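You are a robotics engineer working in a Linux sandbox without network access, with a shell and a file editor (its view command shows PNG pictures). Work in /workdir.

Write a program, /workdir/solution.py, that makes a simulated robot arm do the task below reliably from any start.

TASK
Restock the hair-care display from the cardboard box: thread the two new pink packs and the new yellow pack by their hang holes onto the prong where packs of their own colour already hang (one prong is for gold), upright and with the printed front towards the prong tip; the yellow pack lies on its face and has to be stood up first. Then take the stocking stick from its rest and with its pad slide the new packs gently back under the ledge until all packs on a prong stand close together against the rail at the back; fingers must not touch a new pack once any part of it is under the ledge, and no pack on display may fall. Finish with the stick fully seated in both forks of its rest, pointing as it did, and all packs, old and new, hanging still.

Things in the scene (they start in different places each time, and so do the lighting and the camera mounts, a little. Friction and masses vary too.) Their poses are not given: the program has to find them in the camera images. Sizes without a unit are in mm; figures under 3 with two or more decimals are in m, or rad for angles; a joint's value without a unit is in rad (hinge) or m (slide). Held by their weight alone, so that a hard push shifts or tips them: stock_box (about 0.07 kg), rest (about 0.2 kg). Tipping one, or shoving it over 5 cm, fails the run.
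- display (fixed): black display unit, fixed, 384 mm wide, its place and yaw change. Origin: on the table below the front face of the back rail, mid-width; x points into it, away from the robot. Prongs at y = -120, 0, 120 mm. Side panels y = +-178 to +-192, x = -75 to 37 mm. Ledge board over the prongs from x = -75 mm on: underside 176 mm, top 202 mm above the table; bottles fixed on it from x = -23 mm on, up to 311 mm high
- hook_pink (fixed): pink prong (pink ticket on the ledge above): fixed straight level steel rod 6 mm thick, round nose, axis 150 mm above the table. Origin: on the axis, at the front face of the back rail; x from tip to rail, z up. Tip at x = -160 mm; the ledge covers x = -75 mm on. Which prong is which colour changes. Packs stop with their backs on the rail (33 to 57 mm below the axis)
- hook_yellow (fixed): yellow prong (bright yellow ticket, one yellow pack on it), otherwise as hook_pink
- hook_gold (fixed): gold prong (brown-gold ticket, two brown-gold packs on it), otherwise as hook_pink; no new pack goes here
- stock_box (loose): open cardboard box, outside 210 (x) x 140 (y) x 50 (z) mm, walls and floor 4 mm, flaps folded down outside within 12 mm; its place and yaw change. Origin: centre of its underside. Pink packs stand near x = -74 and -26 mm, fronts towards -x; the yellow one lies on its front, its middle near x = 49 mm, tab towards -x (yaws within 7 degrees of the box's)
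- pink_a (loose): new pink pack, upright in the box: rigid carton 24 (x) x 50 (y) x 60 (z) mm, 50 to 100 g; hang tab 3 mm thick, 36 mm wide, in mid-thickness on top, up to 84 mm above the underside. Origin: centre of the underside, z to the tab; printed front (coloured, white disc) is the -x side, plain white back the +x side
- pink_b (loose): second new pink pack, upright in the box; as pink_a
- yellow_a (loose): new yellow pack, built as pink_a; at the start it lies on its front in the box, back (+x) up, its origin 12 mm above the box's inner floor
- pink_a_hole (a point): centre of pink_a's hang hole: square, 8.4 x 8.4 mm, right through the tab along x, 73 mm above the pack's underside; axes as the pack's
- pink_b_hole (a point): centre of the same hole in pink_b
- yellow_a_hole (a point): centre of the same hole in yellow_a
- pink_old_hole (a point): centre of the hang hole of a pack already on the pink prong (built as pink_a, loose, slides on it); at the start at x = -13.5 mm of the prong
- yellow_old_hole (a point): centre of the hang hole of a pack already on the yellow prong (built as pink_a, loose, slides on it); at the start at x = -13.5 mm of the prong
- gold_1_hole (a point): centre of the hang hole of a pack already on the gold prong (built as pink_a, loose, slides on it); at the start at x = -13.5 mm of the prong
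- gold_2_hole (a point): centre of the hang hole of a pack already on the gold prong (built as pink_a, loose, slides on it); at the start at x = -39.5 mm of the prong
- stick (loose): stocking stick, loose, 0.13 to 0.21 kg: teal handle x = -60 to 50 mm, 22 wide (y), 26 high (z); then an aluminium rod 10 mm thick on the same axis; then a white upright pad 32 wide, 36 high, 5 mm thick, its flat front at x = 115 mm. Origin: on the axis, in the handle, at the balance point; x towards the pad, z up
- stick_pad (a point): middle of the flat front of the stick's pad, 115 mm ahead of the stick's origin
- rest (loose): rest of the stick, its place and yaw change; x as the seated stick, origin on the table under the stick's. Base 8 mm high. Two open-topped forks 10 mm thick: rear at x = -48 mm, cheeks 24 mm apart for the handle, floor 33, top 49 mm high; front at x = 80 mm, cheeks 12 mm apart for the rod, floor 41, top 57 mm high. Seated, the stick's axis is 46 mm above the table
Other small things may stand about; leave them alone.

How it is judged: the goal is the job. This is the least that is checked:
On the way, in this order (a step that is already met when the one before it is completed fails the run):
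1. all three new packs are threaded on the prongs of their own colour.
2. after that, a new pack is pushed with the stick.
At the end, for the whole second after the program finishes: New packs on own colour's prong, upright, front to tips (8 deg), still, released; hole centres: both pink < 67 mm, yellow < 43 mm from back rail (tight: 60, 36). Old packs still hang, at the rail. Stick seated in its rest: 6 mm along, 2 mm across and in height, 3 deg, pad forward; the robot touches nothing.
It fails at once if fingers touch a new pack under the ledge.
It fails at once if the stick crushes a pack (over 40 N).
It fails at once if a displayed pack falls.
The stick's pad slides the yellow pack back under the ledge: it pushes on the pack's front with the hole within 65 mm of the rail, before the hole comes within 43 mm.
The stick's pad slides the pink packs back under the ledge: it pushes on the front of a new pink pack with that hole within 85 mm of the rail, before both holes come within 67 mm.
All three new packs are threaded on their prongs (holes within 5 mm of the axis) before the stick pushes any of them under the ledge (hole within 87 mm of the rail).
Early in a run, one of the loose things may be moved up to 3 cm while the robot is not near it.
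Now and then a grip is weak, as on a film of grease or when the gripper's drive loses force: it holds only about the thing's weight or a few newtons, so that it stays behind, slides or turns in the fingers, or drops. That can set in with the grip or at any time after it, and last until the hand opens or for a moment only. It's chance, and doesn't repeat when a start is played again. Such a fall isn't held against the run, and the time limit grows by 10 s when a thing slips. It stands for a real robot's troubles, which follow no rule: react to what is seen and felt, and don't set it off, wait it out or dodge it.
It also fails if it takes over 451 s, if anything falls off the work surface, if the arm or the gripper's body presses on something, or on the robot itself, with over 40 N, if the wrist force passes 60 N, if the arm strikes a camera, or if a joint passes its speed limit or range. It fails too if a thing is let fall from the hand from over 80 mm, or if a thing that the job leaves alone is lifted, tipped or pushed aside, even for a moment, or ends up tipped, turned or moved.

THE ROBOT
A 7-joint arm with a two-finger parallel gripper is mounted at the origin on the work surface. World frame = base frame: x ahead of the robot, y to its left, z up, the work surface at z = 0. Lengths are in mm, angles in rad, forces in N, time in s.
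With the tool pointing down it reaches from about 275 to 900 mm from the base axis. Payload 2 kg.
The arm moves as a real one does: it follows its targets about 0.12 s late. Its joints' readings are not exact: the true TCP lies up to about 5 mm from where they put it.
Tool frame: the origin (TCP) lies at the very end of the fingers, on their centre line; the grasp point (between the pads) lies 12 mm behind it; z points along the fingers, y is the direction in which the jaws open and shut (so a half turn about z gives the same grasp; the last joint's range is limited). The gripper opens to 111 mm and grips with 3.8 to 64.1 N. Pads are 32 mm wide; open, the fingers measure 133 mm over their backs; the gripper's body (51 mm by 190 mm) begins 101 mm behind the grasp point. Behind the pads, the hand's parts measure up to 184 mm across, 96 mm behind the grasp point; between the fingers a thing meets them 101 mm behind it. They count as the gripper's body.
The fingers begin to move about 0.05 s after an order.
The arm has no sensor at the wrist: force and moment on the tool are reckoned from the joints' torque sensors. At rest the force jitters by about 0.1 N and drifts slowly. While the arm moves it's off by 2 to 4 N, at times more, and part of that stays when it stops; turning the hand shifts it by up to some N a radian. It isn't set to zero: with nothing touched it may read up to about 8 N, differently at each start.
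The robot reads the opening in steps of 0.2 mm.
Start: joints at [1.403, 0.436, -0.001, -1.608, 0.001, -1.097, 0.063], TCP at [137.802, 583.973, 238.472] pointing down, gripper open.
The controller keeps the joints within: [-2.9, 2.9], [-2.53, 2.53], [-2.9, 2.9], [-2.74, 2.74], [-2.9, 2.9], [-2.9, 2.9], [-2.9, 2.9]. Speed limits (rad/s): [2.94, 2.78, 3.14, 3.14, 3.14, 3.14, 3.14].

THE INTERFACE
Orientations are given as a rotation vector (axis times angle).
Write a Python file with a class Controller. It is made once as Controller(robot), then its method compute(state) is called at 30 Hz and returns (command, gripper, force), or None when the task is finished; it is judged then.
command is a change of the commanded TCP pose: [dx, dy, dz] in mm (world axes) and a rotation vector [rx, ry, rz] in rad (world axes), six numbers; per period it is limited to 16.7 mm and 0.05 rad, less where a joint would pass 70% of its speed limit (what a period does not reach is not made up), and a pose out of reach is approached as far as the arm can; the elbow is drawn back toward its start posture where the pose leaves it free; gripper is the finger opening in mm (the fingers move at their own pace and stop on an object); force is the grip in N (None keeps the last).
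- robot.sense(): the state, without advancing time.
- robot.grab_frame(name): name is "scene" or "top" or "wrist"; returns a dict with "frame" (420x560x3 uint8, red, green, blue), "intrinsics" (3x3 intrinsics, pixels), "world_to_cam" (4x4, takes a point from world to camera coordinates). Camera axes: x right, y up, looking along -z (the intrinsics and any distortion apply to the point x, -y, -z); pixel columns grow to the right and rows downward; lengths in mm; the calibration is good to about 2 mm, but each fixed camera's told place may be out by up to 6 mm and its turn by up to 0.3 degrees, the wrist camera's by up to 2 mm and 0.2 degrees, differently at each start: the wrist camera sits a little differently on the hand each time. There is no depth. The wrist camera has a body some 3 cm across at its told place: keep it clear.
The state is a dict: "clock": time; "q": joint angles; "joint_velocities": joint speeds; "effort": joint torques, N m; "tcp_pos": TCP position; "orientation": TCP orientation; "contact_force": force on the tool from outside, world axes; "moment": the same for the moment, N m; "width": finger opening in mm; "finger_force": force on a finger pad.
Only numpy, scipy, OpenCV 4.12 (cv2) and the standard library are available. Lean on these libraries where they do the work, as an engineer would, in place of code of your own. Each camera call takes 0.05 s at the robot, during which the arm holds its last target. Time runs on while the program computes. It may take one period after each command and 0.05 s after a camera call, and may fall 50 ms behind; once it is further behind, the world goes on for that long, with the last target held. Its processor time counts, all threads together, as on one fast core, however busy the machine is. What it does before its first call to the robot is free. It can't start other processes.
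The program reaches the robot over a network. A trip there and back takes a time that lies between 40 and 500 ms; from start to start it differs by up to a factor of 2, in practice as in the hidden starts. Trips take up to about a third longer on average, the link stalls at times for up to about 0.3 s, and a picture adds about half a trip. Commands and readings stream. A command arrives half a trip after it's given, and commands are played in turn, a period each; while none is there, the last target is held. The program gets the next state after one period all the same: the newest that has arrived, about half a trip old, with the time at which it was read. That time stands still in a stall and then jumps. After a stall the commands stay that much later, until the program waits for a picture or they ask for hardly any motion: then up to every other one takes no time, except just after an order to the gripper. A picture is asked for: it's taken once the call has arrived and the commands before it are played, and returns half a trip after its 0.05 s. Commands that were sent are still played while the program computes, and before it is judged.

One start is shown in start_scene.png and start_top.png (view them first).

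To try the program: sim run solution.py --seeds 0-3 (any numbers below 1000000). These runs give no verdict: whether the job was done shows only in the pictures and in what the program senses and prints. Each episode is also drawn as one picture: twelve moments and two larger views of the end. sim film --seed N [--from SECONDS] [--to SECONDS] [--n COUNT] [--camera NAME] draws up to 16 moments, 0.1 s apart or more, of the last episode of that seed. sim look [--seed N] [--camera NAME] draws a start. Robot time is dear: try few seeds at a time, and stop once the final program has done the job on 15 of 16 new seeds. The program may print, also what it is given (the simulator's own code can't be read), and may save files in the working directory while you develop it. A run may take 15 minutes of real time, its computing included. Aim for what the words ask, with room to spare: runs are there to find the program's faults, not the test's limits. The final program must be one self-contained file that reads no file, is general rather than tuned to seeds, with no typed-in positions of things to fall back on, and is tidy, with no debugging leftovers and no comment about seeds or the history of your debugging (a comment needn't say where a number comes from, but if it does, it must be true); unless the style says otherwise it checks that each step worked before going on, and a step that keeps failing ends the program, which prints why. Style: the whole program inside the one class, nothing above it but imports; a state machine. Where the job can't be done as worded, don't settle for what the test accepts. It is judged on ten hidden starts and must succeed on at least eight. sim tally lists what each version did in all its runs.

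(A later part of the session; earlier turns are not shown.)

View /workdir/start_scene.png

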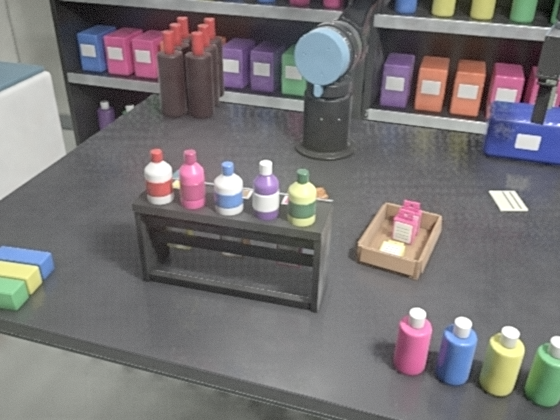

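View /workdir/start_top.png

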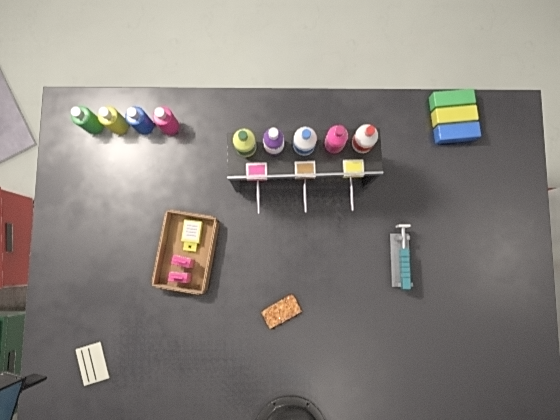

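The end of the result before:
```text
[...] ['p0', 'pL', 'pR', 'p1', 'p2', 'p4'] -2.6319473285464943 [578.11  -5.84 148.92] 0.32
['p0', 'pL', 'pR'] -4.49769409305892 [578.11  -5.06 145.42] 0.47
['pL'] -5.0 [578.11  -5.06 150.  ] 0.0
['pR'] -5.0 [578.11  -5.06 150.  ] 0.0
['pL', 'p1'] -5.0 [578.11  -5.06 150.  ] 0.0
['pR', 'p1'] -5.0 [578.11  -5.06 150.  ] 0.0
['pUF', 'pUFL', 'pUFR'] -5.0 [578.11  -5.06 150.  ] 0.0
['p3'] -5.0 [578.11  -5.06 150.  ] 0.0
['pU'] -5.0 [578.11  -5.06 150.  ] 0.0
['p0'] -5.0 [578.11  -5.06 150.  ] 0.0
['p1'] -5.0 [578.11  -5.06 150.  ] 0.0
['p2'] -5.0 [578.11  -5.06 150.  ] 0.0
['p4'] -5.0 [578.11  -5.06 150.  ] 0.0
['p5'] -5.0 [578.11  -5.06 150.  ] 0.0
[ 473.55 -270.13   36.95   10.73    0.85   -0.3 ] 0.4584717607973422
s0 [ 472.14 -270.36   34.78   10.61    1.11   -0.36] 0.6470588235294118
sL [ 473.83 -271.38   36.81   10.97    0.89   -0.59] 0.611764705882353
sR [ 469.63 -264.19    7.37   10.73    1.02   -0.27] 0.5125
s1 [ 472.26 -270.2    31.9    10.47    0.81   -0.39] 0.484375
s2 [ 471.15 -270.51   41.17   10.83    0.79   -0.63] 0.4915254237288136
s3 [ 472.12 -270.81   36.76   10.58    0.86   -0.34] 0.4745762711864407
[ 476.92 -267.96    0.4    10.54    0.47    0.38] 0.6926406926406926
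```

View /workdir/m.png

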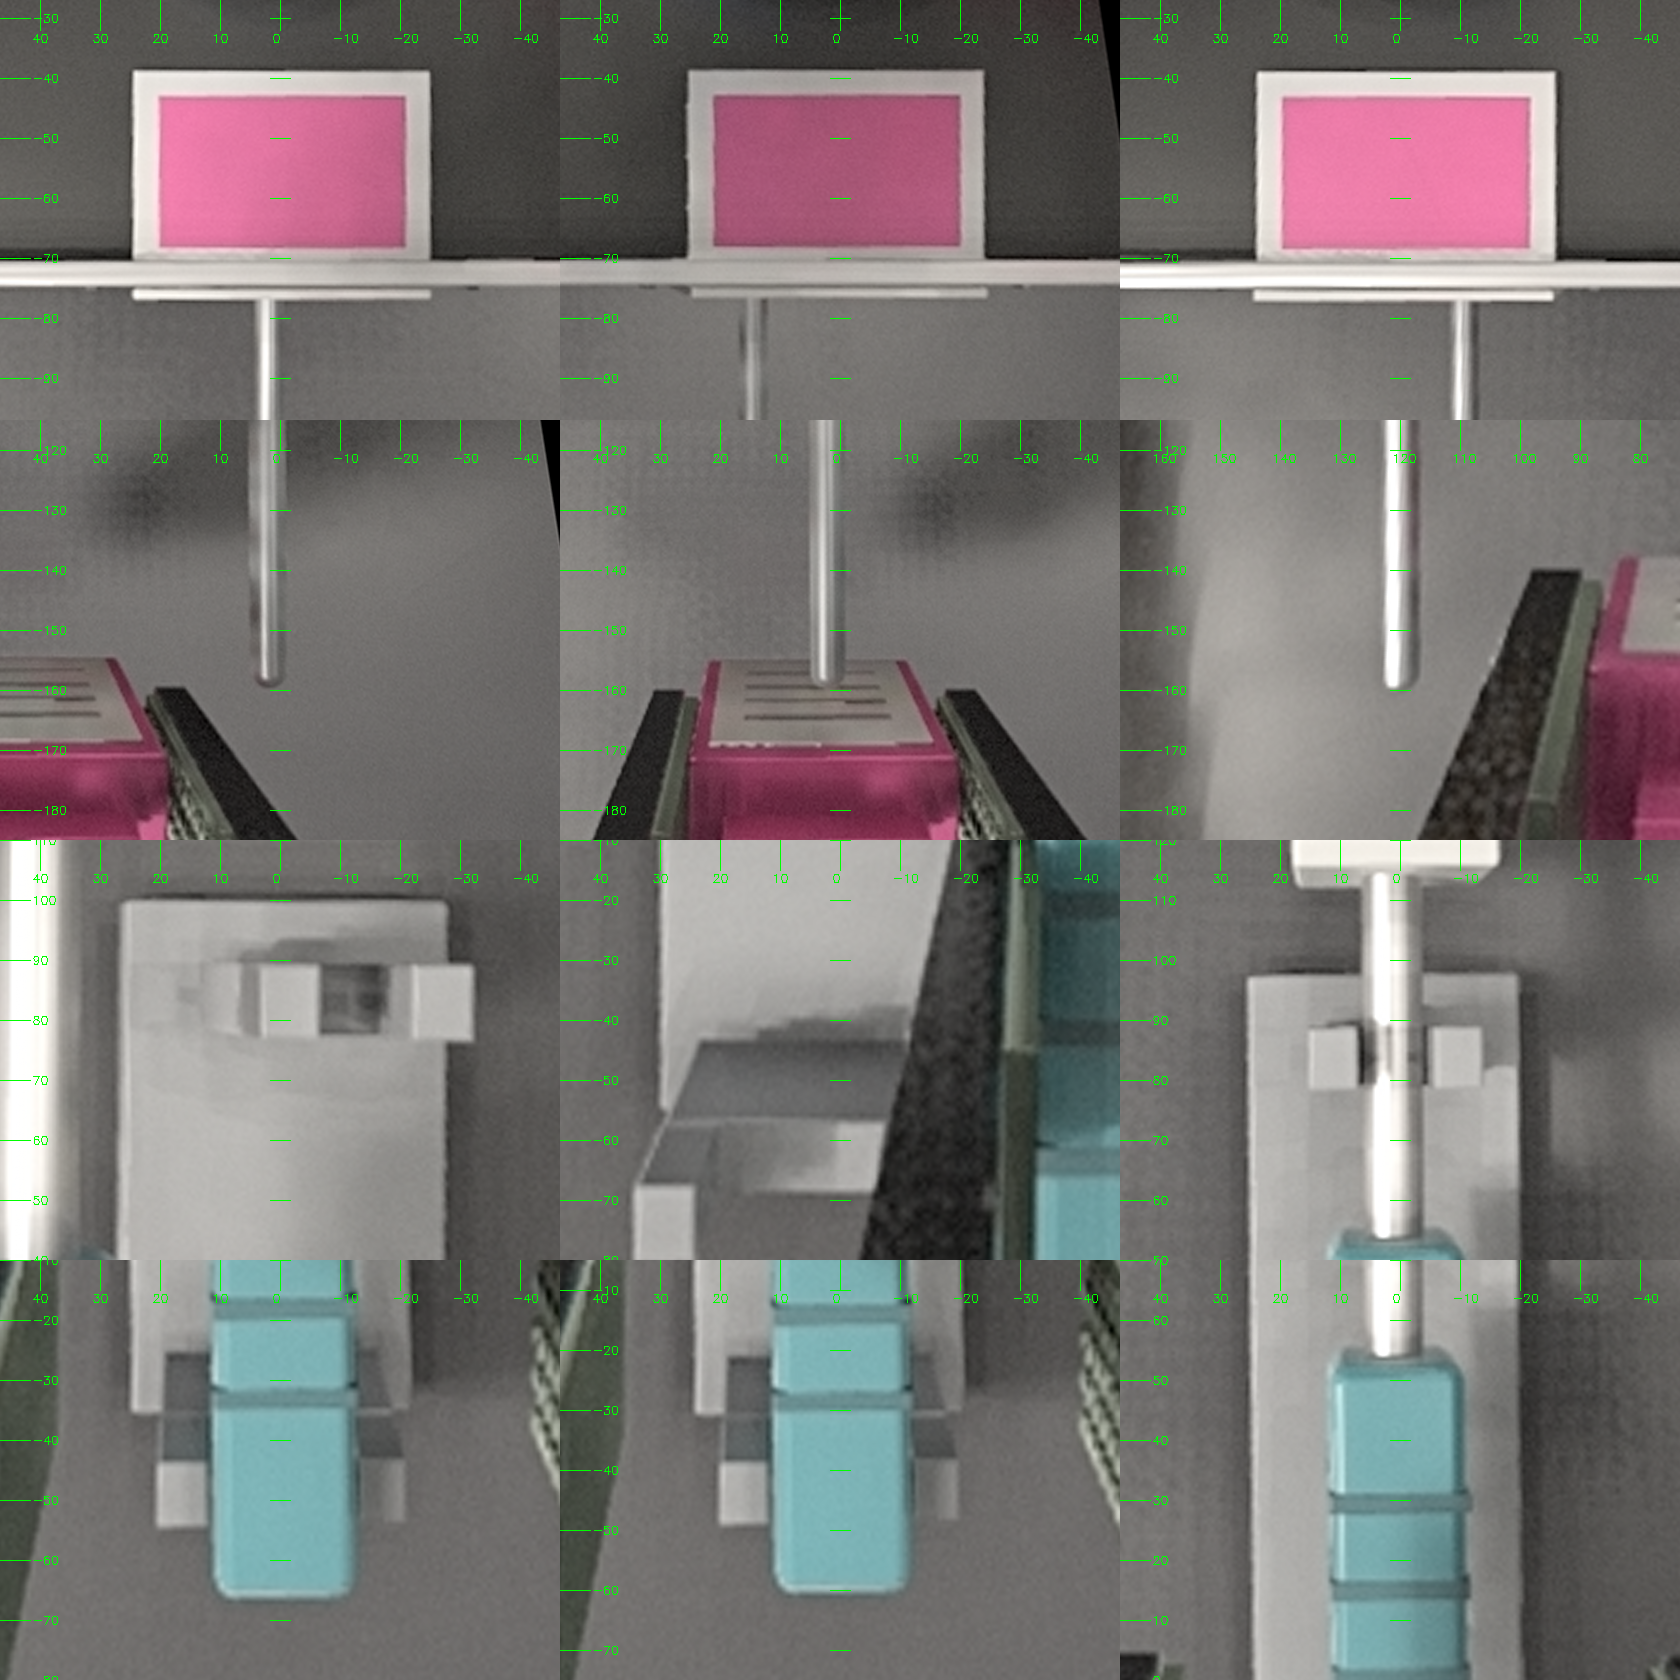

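```bash
cd /workdir; python3 - <<'E'
import re
s=open('src/models.py').read()
s=s.replace('''rods=(), unseen=(), piece=8.0):''','''rods=(), unseen=(),
               rounding=(), piece=8.0):''')
s=s.replace('''unseen: extents that only count as obstacles.
''','''unseen: extents that only count as obstacles.
        rounding: the radius of the edges of the first blocks.
''')
s=s.replace('''the direction in which the colour ends there (or zero), and a rod's radius.''','''the direction in which the colour ends there (or zero), and its radius.''')
s=s.replace('''        for index, block in enumerate(solids):
''','''        for index, (block, radius) in enumerate(itertools.zip_longest(solids, rounding, fillvalue=0)):
            core = block - np.diag([radius] * 3 + [0])
''')
s=s.replace('''add(*self._apply(block, [a + b - unit[axis], a + b + unit[axis]]), a, b,
                    (a + b) * (index < len(painted)))''','''add(*self._apply(core, [a + b - unit[axis], a + b + unit[axis]]), a, b,
                    (a + b) * (index < len(painted)), radius)''')
s=s.replace("(-11.8, 11.8, -24.75, 24.75, 0.25, 59.75)","(-12, 12, -25, 25, 0, 60)").replace("piece=6.0)","rounding=[0.8], piece=6.0)")
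s=s.replace("rods=[(53, 106, 0, 0, 5)])","rods=[(53, 106, 0, 0, 5)], rounding=[3.0, 0.8])")
s=s.replace("(-57, 93, -26, 26, 0, 8)","(-58, 95, -26, 26, 0, 8)")
open('src/models.py','w').write(s)
s=open('src/vision.py').read()
a=s.index("        centre, half, normal_a, normal_b, outward, extra");b=s.index("        offsets = np.arange(-radius")
s=s[:a]+'''        centre, half, normal_a, normal_b, outward, bend = model["edges"].swapaxes(0, 1)
        sight = self._apply(np.linalg.inv(pose), view["eye"]) - centre
        sight /= np.linalg.norm(sight, axis=1, keepdims=True)
        back, front = np.sort([(normal_a * sight).sum(1), (normal_b * sight).sum(1)], 0)
        rod, flat = ~normal_a.any(1), (normal_a * normal_b).sum(1) > 0.5
        contour = (front > 0.02) & (back < 0.02)
        side = np.cross(half, sight)
        side *= bend[:, :1] / (np.linalg.norm(side, axis=1, keepdims=True) + 1e-9)
        centre = centre + side * np.sign((side * (normal_a + normal_b)).sum(1, keepdims=True))
        wanted = contour | (flat & (front > 0.15))
        if colour:
            wanted &= outward.any(1)
        else:
            wanted |= (back > 0.08) & ~flat & (bend[:, 0] == 0)
        points = self._apply(pose, centre)
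        pixel = self._project(view, points)
        along = self._project(view, self._apply(pose, centre + half)) - pixel
        length = np.linalg.norm(along, axis=1)
        wanted |= rod & (colour is None)
        wanted &= (length > 0.6) & (pixel > 4).all(1) & (pixel < (555, 415)).all(1)
        wanted &= ~self._hidden(points, view["eye"], np.concatenate(
            [pose @ model["solids"], view["hand"], screens]), 1.2 + 1.5 * bend[:, :1])
        if not wanted.any():
            return np.zeros((0, 3)), np.zeros((0, 2)), np.zeros(0), np.zeros(0), 0
        centre, outward, side, rod, pixel, along, length = (
            item[wanted] for item in (centre, outward, side, rod, pixel, along, length))
        normal = along[:, ::-1] * (1, -1) / length[:, None]

        def across(offset):
            return ((self._project(view, self._apply(pose, centre + offset)) - pixel) * normal).sum(1)

        normal *= np.where(across(outward) < 0, -1, 1)[:, None]
'''+s[b:]
s=s.replace("width = np.abs(across(side))","width = np.abs(across(side)) * rod")
open('src/vision.py','w').write(s)
s=open('src/geom.py').read()
s=s.replace('''blocks):
        """Which points have one of the blocks between them and the eye."""''','''blocks, skin=1.2):
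        """Which points have one of the blocks between them and the eye, beyond a skin's depth."""''').replace("points + 1.2 * rays","points + skin * rays")
open('src/geom.py','w').write(s)
E
cat src/head0.py src/geom.py src/models.py src/vision.py > dev/v0.py
sed -i 's/None,(3,3,2,2),screens/None,(10,6,3,2),screens/' dev/t3.py
cat >> dev/t3.py <<'E'
vs=[V[n] for n in('s0','sL','sR','s1')]
for r in [(8,),(8,5),(8,5,3),(8,5,3,2)]:
    S,s=c._fit(c.stick_model,S0,vs,(10,10,10,.3,.3,5),'teal',r);print(p6(S),s)
mont([draw(c,v,[(c.stick_model,S)],2)[:,400:960] for v in vs[:3]]+[np.dstack([np.uint8(c._tint(v,'teal')*255)]*3) for v in vs[:3]],'m1.png')
E
python3 dev/t3.py; python3 dev/t1.py 2>&1 | grep -v -i -e gimbal -e 'def p6'; python3 dev/t3.py >/dev/null
```

View /workdir/m1.png

View /workdir/m.png

```text
['p0', 'pL', 'pR', 'p1', 'p2', 'p4'] -4.525417197293386 [578.11  -3.41 150.35] 0.96
['p0', 'pL', 'pR'] -4.569694612257807 [578.11  -3.36 150.33] 0.96
['pL'] -4.431454423552473 [578.11  -3.52 150.44] 1.0
['pR'] -4.506251044162265 [578.11  -3.34 150.17] 0.89
['pL', 'p1'] -4.466002219946201 [578.11  -3.47 150.43] 1.0
['pR', 'p1'] -4.513365591769613 [578.11  -3.37 150.17] 0.89
['pUF', 'pUFL', 'pUFR'] -4.4638920230187695 [578.11  -3.01 150.19] 0.9
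['p3'] -4.476485363174186 [578.11  -2.55 150.22] 0.97
['pU'] -4.565908707001134 [578.11  -3.03 150.86] 1.0
['p0'] -4.667519279793897 [578.11  -3.41 149.89] 0.9
['p1'] -4.513310643266131 [578.11  -3.46 149.89] 1.0
['p2'] -4.490965938860652 [578.11  -3.5  149.91] 0.9
['p4'] -4.428468312814329 [578.11  -3.52 149.9 ] 1.0
['p5'] -4.696408353006808 [578.11  -3.42 149.9 ] 1.0
['p0', 'pL', 'pR', 'p1', 'p2', 'p4'] -4.522894535302645 [578.11  -3.42 150.55] 0.98
['p0', 'pL', 'pR'] -4.56194190993612 [578.11  -3.38 150.52] 1.0
['pL'] -4.540278374436623 [578.11  -3.56 150.  ] 1.0
['pR'] -4.543453691209046 [578.11  -3.29 150.  ] 1.0
['pL', 'p1'] -4.517806384531502 [578.11  -3.42 150.51] 1.0
['pR', 'p1'] -4.521828458682972 [578.11  -3.41 150.6 ] 0.95
['pUF', 'pUFL', 'pUFR'] -4.540202735310931 [578.11  -2.98 150.4 ] 0.8
['p3'] -3.867184550947916 [578.11  -3.21 150.  ] 1.0
['pU'] -4.425870482021686 [578.11  -3.16 150.  ] 1.0
['p0'] -4.668212574313617 [578.11  -3.4  150.  ] 0.9
['p1'] -4.51224780803239 [578.11  -3.46 150.  ] 1.0
['p2'] -4.494925721453655 [578.11  -3.49 150.  ] 0.9
['p4'] -4.414142838913934 [578.11  -3.51 150.  ] 1.0
['p5'] -4.696145703530271 [578.11  -3.42 150.  ] 1.0
[ 472.91 -269.77   44.39   11.14   -0.62    0.41] 0.6324324324324324
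s0 [ 473.09 -269.66   42.74   11.06   -0.79    0.32] 0.6938775510204082
sL [ 474.23 -274.52   40.23   11.6    -0.62    0.43] 0.5319148936170213
sR [ 470.59 -268.16   29.48   11.24   -0.79    0.07] 0.5777777777777777
s1 [ 471.3  -270.27   45.48   11.04   -0.62    0.56] 0.6444444444444445
s2 [ 470.81 -270.24   44.97   10.76   -0.6     0.5 ] 0.5609756097560976
s3 [ 471.57 -270.49   41.11   10.52   -0.61    0.74] 0.6097560975609756
[ 473.41 -268.59   -0.03   10.51   -0.27    0.33] 0.4981684981684982
[ 475.9  -269.54   42.02   10.91    0.09    0.1 ] 0.4144144144144144
[ 473.36 -270.25   38.81   11.25   -0.19    0.22] 0.5963302752293578
[ 473.37 -269.86   40.59   11.02   -0.62    0.15] 0.4869109947643979
[ 473.09 -269.77   42.71   11.01   -0.63    0.36] 0.5508021390374331
['bA', 'bB', 'bL', 'bR', 'bF', 'g0'] [433.88 316.62   3.35   1.2    0.24  -0.01] 0.8539130434782609 0.793495 0.0803537368774414
['bL', 'bR'] [434.14 316.61   4.32   1.23   0.44  -0.2 ] 0.8212290502793296 0.8076385 0.0289456844329834
['bB', 'g0'] [433.88 316.62   2.92   0.96   0.14   0.12] 0.9090909090909091 0.8311192 0.023161649703979492
['bB'] [433.93 316.92   3.01   0.99   0.13   0.16] 0.9797979797979798 0.8498268 0.01652693748474121
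['bL'] [433.99 316.41   2.84   1.4    0.23  -0.18] 0.8617021276595744 0.7985385 0.0176546573638916
['bR'] [433.58 316.96   2.61   1.18   0.11  -0.01] 0.8823529411764706 0.82641965 0.019196033477783203
['g0'] [434.11 316.58   3.51   0.75   0.21   0.19] 0.8888888888888888 0.8164106 0.01663947105407715
H [ -0.28   0.94  30.42  -1.19  -0.32 179.99]
g0 [   1.94    0.96   33.38   -0.59    2.35 -179.89] [ -1.04   1.13 -39.56] 0.6262626262626263 0.731547
g1 [   1.87   -0.69   33.16   -0.05    2.07 -179.1 ] [ -0.77   0.45 -39.79] 0.7070707070707071 0.7174076
g2 [  0.07   0.03  30.4   -0.8   -0.35 179.97] [  0.51  -0.01 -42.6 ] 0.8080808080808081 0.8742552
pG [ -0.07   0.04  30.19  -0.65  -0.53 179.98] [  0.6    0.01 -42.81] 0.8888888888888888 0.9262494
p0 [   0.03   -0.11   30.69   -0.44   -0.29 -179.85] [  0.4    0.08 -42.3 ] 0.8383838383838383 0.9237241
pL [   0.06   -0.07   30.63   -0.49   -0.29 -179.88] [  0.44   0.08 -42.37] 0.8585858585858586 0.9204814
p1 [   0.05   -0.08   30.66   -0.65   -0.25 -179.89] [  0.37   0.06 -42.34] 0.8282828282828283 0.9261094
pR [   0.09   -0.09   30.86   -0.64   -0.18 -179.86] [  0.32   0.08 -42.14] 0.8282828282828283 0.9265728
p2 [   0.02   -0.06   30.62   -0.57   -0.31 -179.92] [  0.41   0.03 -42.38] 0.8585858585858586 0.9241117
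pU [   0.01   -0.05   30.2    -0.66   -0.49 -179.95] [  0.64   0.01 -42.8 ] 0.8484848484848485 0.9227522
pUF [  -5.34   -0.21   30.12   -0.18   -6.44 -179.91] [  2.85  -0.11 -42.42] 0.86 0.94110066
p3 [  -5.57   -0.2    30.69   -0.12   -6.4  -179.9 ] [  2.56  -0.09 -41.85] 0.86 0.9525586
p4 [  -5.39   -0.2    30.72   -0.08   -6.27 -179.89] [  2.58  -0.07 -41.84] 0.78 0.9504668
p5 [  -5.46   -0.16   30.61   -0.04   -6.36 -179.95] [  2.62  -0.11 -41.94] 0.78 0.93391436
put [  -7.47   -0.14   29.66   -0.51   -0.49 -179.66] [ -6.84   0.29 -43.33] 0.8072289156626506 0.92197627
[598.44 305.72  14.19  12.94 -89.15 -15.4 ] 0.891213389121339 0.8954927
[597.9  306.43  13.01   2.79 -89.65  -5.03] 1.0 0.8990272
[598.83 304.53  12.52  -9.57 -89.8    7.28] 0.9893617021276596 0.89035547
[599.77 302.97  11.38   0.53 -89.81  -2.93] 0.9285714285714286 0.87902266
[729.7  -18.03  70.41  -3.38  -0.17   0.3 ] 0.6130952380952381
```

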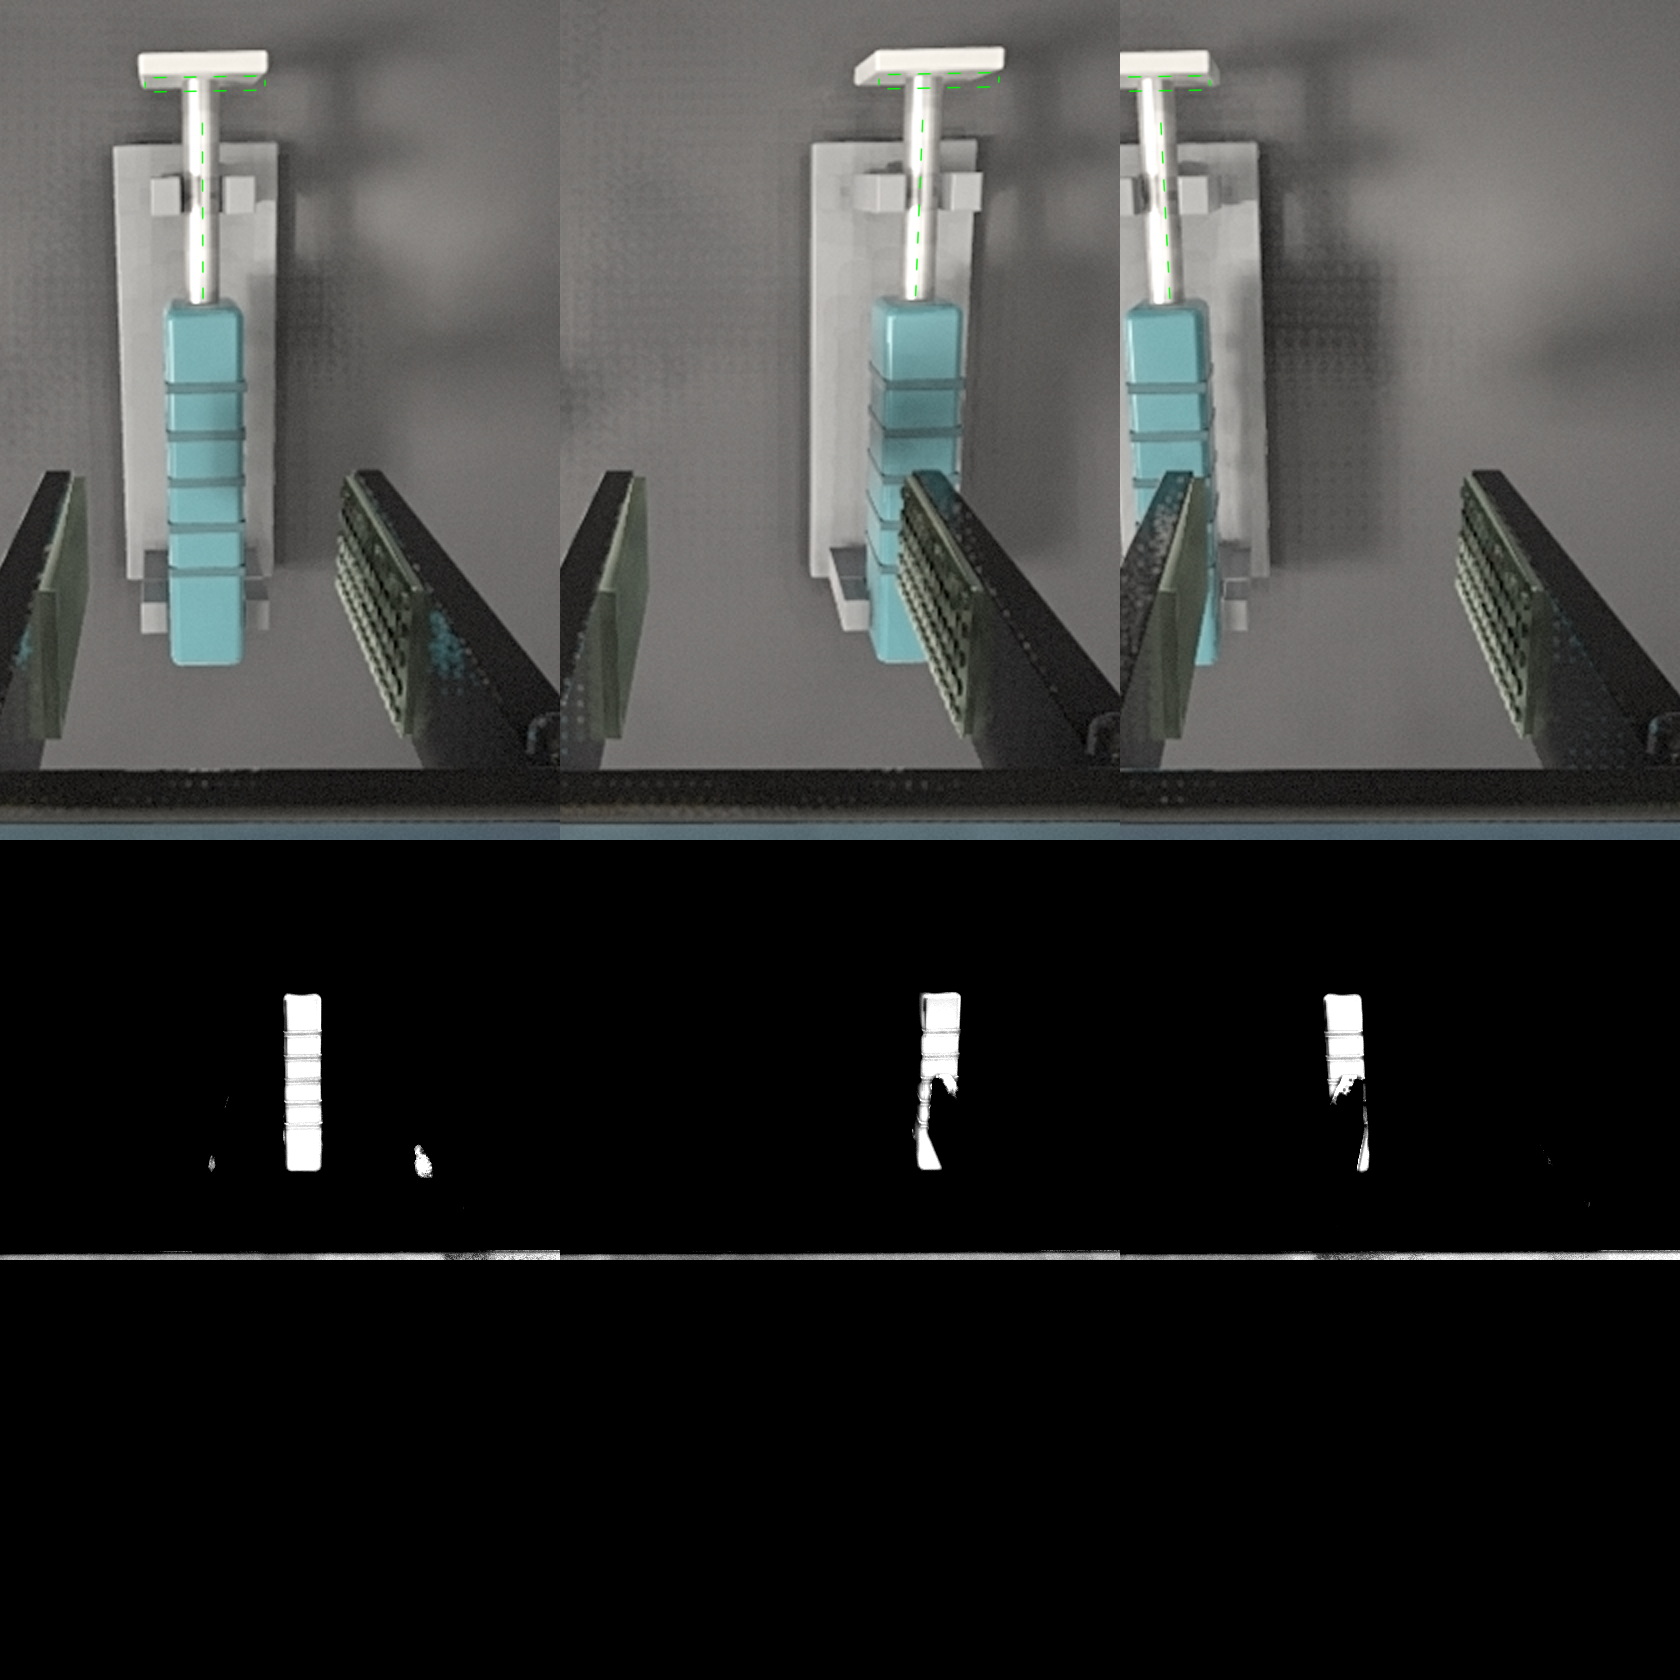

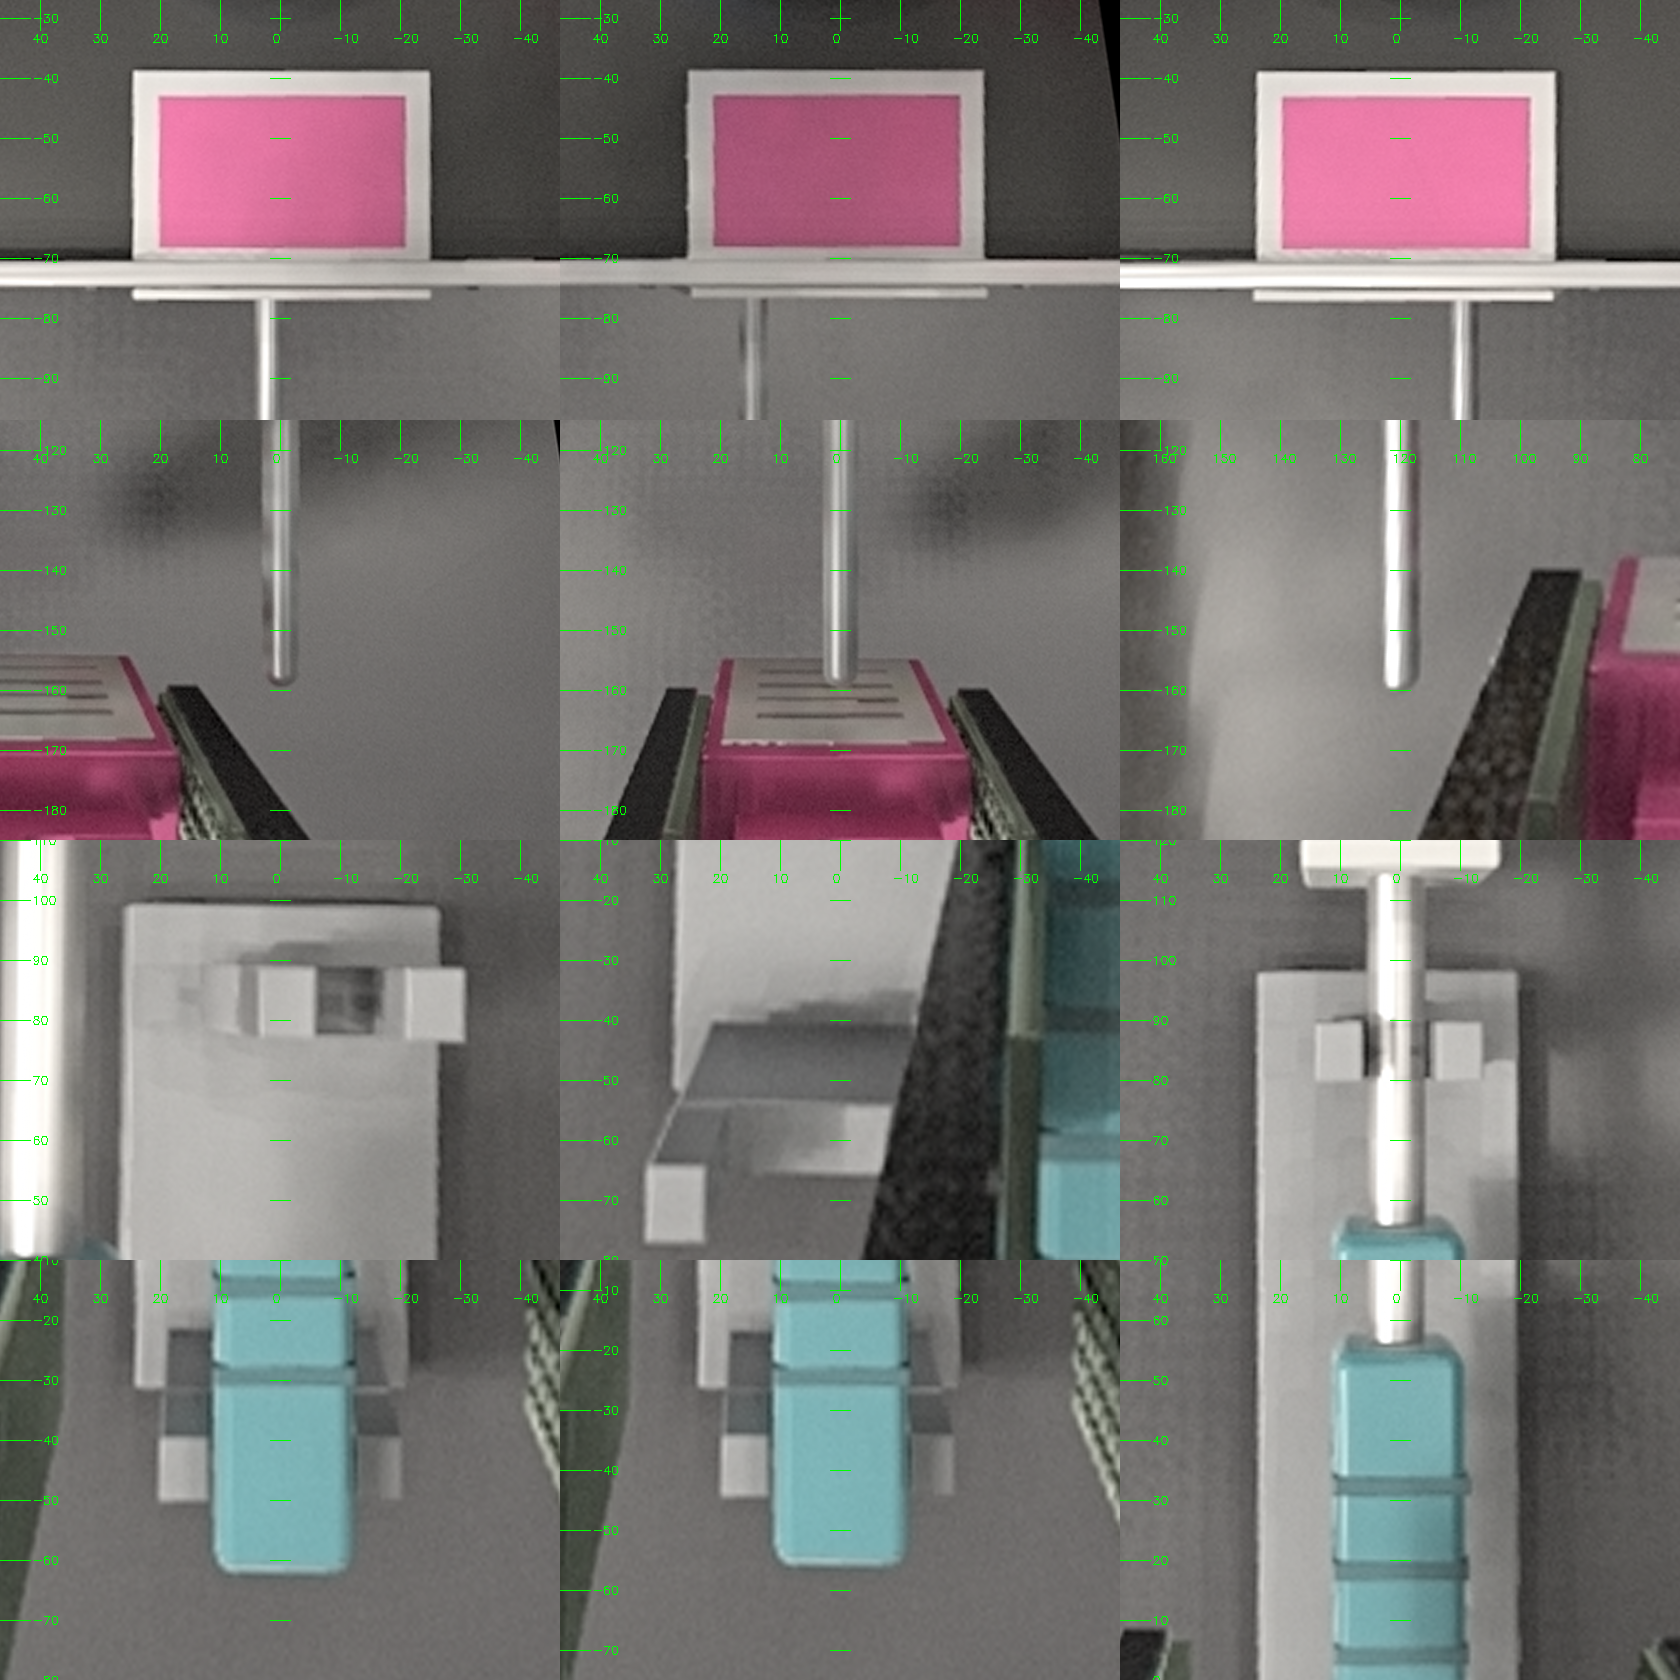

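```bash
cd /workdir; python3 - <<'E'
s=open('src/models.py').read()
s=s.replace('''        for index, (block, radius) in enumerate(itertools.zip_longest(solids, rounding, fillvalue=0)):
            core = block - np.diag([radius] * 3 + [0])
''','''        cores = solids.copy()
        for index, (core, radius) in enumerate(itertools.zip_longest(cores, rounding, fillvalue=0)):
            core -= np.diag([radius] * 3 + [0])
''').replace('"solids": solids','"solids": cores')
s=s.replace("prints=[(level(-72, -47, y, 22, 202.5), up, True) for y in self.PRONGS],","""prints=[(level(-69.2, -43.8, y, 21, 200.5), up, True) for y in self.PRONGS],
            outlines=[(level(-71.5, -39.6, y, 25, 200.3), up) for y in self.PRONGS],""")
open('src/models.py','w').write(s)
s=open('src/vision.py').read()
s=s.replace(", 1.2 + 1.5 * bend[:, :1])",")")
open('src/vision.py','w').write(s)
s=open('src/geom.py').read()
s=s.replace('''blocks, skin=1.2):
        """Which points have one of the blocks between them and the eye, beyond a skin's depth."""''','''blocks):
        """Which points have one of the blocks between them and the eye."""''').replace("points + skin * rays","points + 1.2 * rays")
open('src/geom.py','w').write(s)
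E
cat src/head0.py src/geom.py src/models.py src/vision.py > dev/v0.py
cat > dev/t4.py <<'E'
from t import *
from v0 import Controller
import collections,warnings;warnings.simplefilter('ignore')
c=Controller();c._build_models();V=load('p2',c);V1=load('p1',c)
def report(M,P,vs,mid):
    acc=collections.defaultdict(list)
    for v in vs:
        pts,n,pl,w,_=c._find_edges(M,P,v,3,None,np.zeros((0,4,4)))
        px=c._project(v,c._apply(P,pts));miss=pl-(px*n).sum(1)
        for p,nn,m,ww,q in zip(pts,n,miss,w,px):
            e=M['edges'][np.linalg.norm(M['edges'][:,0]-p,axis=1).argmin()];p0=e[0]
            ax=np.abs(e[1]).argmax();key=tuple('*' if i==ax else round(float(p0[i]),1) for i in range(3))
            o=np.eye(3)[1-ax] if ax<2 else np.eye(3)[1]
            s=(c._project(v,c._apply(P,p+o))-q)@nn
            acc[key].append((m/s,ww))
    for k,a in sorted(acc.items(),key=str):
        a=np.array(a)
        if len(a)>2: print('   ',k,len(a),'mm med %.2f sd %.2f w %.2f'%(np.median(a[:,0]),a[:,0].std(),a[:,1].mean()))
S0=c._pose(480,-269,46,10)
vs=[V[n] for n in('s0','sL','sR','s1')]
S,s=c._fit(c.stick_model,S0,vs,(10,10,10,.3,.3,5),'teal',(8,5,3,2,2));print(p6(S),s);report(c.stick_model,S,vs,0)
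for n in ('s0','sL','sR','s1','s2','s3'): print(n,*(lambda r:(p6(r[0]),r[1]))(c._fit(c.stick_model,S,[V[n]],(10,10,10,.3,.3,5),'teal',(8,5,3,2,2))))
H=np.linalg.inv(V['s3']['tool'])@S;print(p6(H))
for n in ('s3','s4','s5','s6','s7','s8'): print(n,*(lambda r:(p6(r[0]),r[1]))(c._fit(c.stick_model,H,[c._from_hand(V[n])],(10,2,10,.5,10,.5),'teal',(8,5,3,2,2))))
R,s=c._fit(c.rest_model,S@c._pose(0,0,-46),vs,(3,3,3,.3,.3,2),None,(3,3,2,2),screens=S@c.stick_model['bulk']);print(p6(R),s);report(c.rest_model,R,vs,0)
out=[draw(c,v,[(c.stick_model,S),(c.rest_model,R)],2)[:,400:960] for v in vs[:2]]
vs=[V[n] for n in('s5','s6')]
for v in vs: v['hand']=np.concatenate([v['hand'],v['tool']@H@c.stick_model['bulk']])
R,s=c._fit(c.rest_model,R,vs,(3,3,3,.3,.3,2),None,(3,3,2,2));print(p6(R),s);report(c.rest_model,R,vs,0)
out+=[draw(c,v,[(c.rest_model,R)],2)[:,400:960] for v in vs[:1]]
mont(out,'m.png')
vs=[V[n] for n in('pUF','pUFL','pUFR')]
D,s=c._fit(c.display_model,c._pose(738,-16,0,-4.5),vs,(5,5,5,.2,.2,3),None,(6,3,2,2));print(p6(D),s,c._apply(D,[-160,0,150]));report(c.display_model,D,vs,0)
E
python3 dev/t4.py
```

View /workdir/m.png

```text
[ 473.38 -269.99   39.48   10.63    0.24   -0.11] 0.5362318840579711
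    ('*', -8.0, -10.0) 12 mm med 1.14 sd 0.42 w 0.96
    ('*', -8.0, 10.0) 30 mm med 0.18 sd 0.50 w 0.97
    ('*', 0.0, 0.0) 24 mm med 0.32 sd 0.89 w 0.95
    ('*', 15.2, 17.2) 3 mm med 1.05 sd 0.58 w 0.93
    ('*', 8.0, -10.0) 13 mm med -0.16 sd 0.53 w 0.85
    ('*', 8.0, 10.0) 31 mm med -0.06 sd 0.36 w 0.97
    (110.8, '*', -17.2) 4 mm med 0.53 sd 0.67 w 0.55
    (114.2, '*', 17.2) 16 mm med 0.00 sd 0.13 w 1.00
    (114.2, -15.2, '*') 3 mm med 0.50 sd 0.61 w 0.85
    (114.2, 15.2, '*') 4 mm med -0.06 sd 0.13 w 1.00
    (47.0, '*', -10.0) 8 mm med 0.82 sd 0.88 w 0.86
    (47.0, -8.0, '*') 6 mm med -0.68 sd 1.26 w 0.99
    (47.0, 8.0, '*') 6 mm med -0.50 sd 0.64 w 0.93
s0 [ 473.04 -269.82   42.45   11.07    0.15   -0.15] 0.6226415094339622
sL [ 474.25 -274.54   39.75   10.3     0.28   -0.21] 0.5490196078431373
sR [ 470.87 -265.31   17.51   10.55    0.24   -0.03] 0.5882352941176471
s1 [ 471.24 -270.36   44.81   11.04    0.33    0.05] 0.5882352941176471
s2 [ 471.92 -270.17   44.11   10.82    0.24   -0.02] 0.5106382978723404
s3 [ 471.65 -270.45   38.16   10.35    0.19   -0.16] 0.48936170212765956
[ -6.98   0.22  -2.79  -0.63  -0.34 179.9 ]
s3 [ -9.59   0.37  -8.02  -0.38  -3.82 179.84] 0.48936170212765956
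s4 [  -8.89    0.44   -4.41   -0.44   -1.34 -179.94] 0.5319148936170213
s5 [ -6.3    0.23  -4.34  -1.09  10.34 179.71] 0.6382978723404256
s6 [ -7.73   0.07  -8.72  -0.95   5.04 179.97] 0.5581395348837209
s7 [  -8.81    1.16   -0.48   -0.79   -1.32 -179.91] 0.5531914893617021
s8 [ -9.5    0.4   -7.19  -0.37  -3.93 179.63] 0.5319148936170213
[ 477.24 -268.53    0.38   11.3     0.31    0.3 ] 0.8538011695906432
    ('*', -14.0, 57.0) 4 mm med 0.08 sd 0.14 w 1.00
    ('*', -26.0, 0.0) 19 mm med -0.01 sd 0.15 w 1.00
    ('*', -26.0, 8.0) 50 mm med 0.01 sd 0.21 w 0.98
    ('*', -6.0, 41.0) 3 mm med -0.39 sd 0.89 w 1.00
    ('*', 12.0, 49.0) 3 mm med 0.08 sd 0.57 w 1.00
    ('*', 14.0, 57.0) 4 mm med -0.24 sd 0.10 w 0.97
    ('*', 20.0, 49.0) 3 mm med 0.16 sd 0.67 w 1.00
    ('*', 26.0, 0.0) 19 mm med -0.19 sd 0.13 w 1.00
    ('*', 26.0, 8.0) 74 mm med 0.13 sd 0.24 w 1.00
    ('*', 6.0, 57.0) 4 mm med -0.02 sd 0.18 w 1.00
    (-43.0, '*', 33.0) 7 mm med 0.80 sd 0.77 w 0.94
    (-43.0, '*', 49.0) 6 mm med 0.25 sd 0.09 w 1.00
    (-43.0, '*', 8.0) 7 mm med -0.08 sd 0.58 w 0.86
    (-43.0, -12.0, '*') 11 mm med -1.10 sd 0.97 w 0.93
    (-43.0, -20.0, '*') 10 mm med -0.00 sd 0.25 w 0.87
    (-43.0, 12.0, '*') 20 mm med -0.87 sd 0.48 w 0.95
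    (-43.0, 20.0, '*') 15 mm med -0.27 sd 0.33 w 1.00
    (-53.0, '*', 49.0) 4 mm med -0.17 sd 0.18 w 0.90
    (-53.0, -12.0, '*') 3 mm med 0.33 sd 0.43 w 1.00
    (-53.0, -20.0, '*') 4 mm med 0.70 sd 1.36 w 0.79
    (-53.0, 20.0, '*') 5 mm med 0.19 sd 0.02 w 1.00
    (75.0, '*', 41.0) 6 mm med -0.13 sd 0.41 w 0.88
    (75.0, '*', 57.0) 8 mm med 0.06 sd 0.11 w 0.97
    (75.0, 14.0, '*') 6 mm med -0.01 sd 2.78 w 0.86
    (85.0, '*', 41.0) 8 mm med 0.01 sd 0.23 w 0.91
    (85.0, '*', 57.0) 8 mm med -0.26 sd 0.17 w 1.00
    (85.0, -6.0, '*') 6 mm med -0.72 sd 125.27 w 0.90
    (85.0, 14.0, '*') 6 mm med -13.55 sd 74.41 w 0.89
    (85.0, 6.0, '*') 6 mm med 5.95 sd 11.03 w 1.00
    (95.0, '*', 8.0) 22 mm med -0.03 sd 0.14 w 0.97
[ 477.13 -267.88    0.35   10.54    0.21    0.43] 0.8430232558139535
    ('*', -26.0, 0.0) 12 mm med 0.15 sd 0.16 w 1.00
    ('*', -26.0, 8.0) 16 mm med 0.04 sd 0.05 w 1.00
    ('*', 26.0, 0.0) 8 mm med -0.39 sd 0.12 w 1.00
    ('*', 26.0, 8.0) 27 mm med -0.05 sd 0.26 w 1.00
    (-43.0, '*', 33.0) 3 mm med 0.45 sd 0.34 w 0.98
    (-43.0, '*', 8.0) 5 mm med -0.33 sd 0.81 w 0.95
    (-43.0, -20.0, '*') 5 mm med 0.07 sd 0.34 w 0.76
    (-43.0, 12.0, '*') 4 mm med 0.99 sd 1.08 w 0.66
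    (-43.0, 20.0, '*') 5 mm med -0.65 sd 0.53 w 1.00
    (-53.0, '*', 33.0) 3 mm med -0.29 sd 0.04 w 0.90
    (75.0, '*', 41.0) 3 mm med -0.02 sd 0.07 w 0.89
    (75.0, '*', 57.0) 4 mm med 0.17 sd 0.24 w 0.88
    (75.0, 14.0, '*') 4 mm med -1.08 sd 1.82 w 0.86
    (85.0, '*', 41.0) 4 mm med -0.01 sd 0.11 w 0.96
    (85.0, '*', 57.0) 4 mm med -0.18 sd 0.30 w 0.97
    (85.0, -6.0, '*') 6 mm med -0.35 sd 11.06 w 1.00
    (85.0, 14.0, '*') 5 mm med -4.19 sd 9.54 w 0.86
    (85.0, 6.0, '*') 6 mm med 6.62 sd 8.47 w 0.98
    (95.0, '*', 8.0) 12 mm med 0.05 sd 0.10 w 1.00
[737.38 -15.12  -0.73  -4.49   0.38   0.19] 0.8586572438162544 [578.81  -3.18 150.32]
    ('*', -120.0, 150.0) 20 mm med -0.01 sd 0.36 w 0.79
    ('*', -141.0, 200.5) 3 mm med -0.21 sd 0.01 w 0.98
    ('*', -145.0, 200.3) 4 mm med -0.08 sd 0.01 w 1.00
    ('*', -21.0, 200.5) 9 mm med 0.09 sd 0.05 w 1.00
    ('*', -25.0, 200.3) 12 mm med -0.13 sd 0.10 w 1.00
    ('*', -95.0, 200.3) 8 mm med 0.36 sd 0.09 w 1.00
    ('*', -99.0, 200.5) 6 mm med 0.27 sd 0.17 w 0.94
    ('*', 0.0, 150.0) 27 mm med 0.14 sd 0.21 w 0.86
    ('*', 120.0, 150.0) 20 mm med -0.06 sd 0.20 w 1.00
    ('*', 141.0, 200.5) 3 mm med -0.11 sd 0.01 w 1.00
    ('*', 145.0, 200.3) 4 mm med -0.04 sd 0.01 w 1.00
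    ('*', 21.0, 200.5) 9 mm med -0.16 sd 0.14 w 1.00
    ('*', 25.0, 200.3) 12 mm med 0.18 sd 0.09 w 1.00
    ('*', 95.0, 200.3) 8 mm med -0.22 sd 0.10 w 1.00
    ('*', 99.0, 200.5) 6 mm med -0.23 sd 0.06 w 1.00
    (-39.6, '*', 200.3) 34 mm med 0.07 sd 0.09 w 1.00
    (-43.8, '*', 200.5) 29 mm med 0.19 sd 0.14 w 1.00
    (-69.2, '*', 200.5) 30 mm med -0.32 sd 0.19 w 0.96
    (-71.5, '*', 200.3) 36 mm med -0.52 sd 0.29 w 0.99
```

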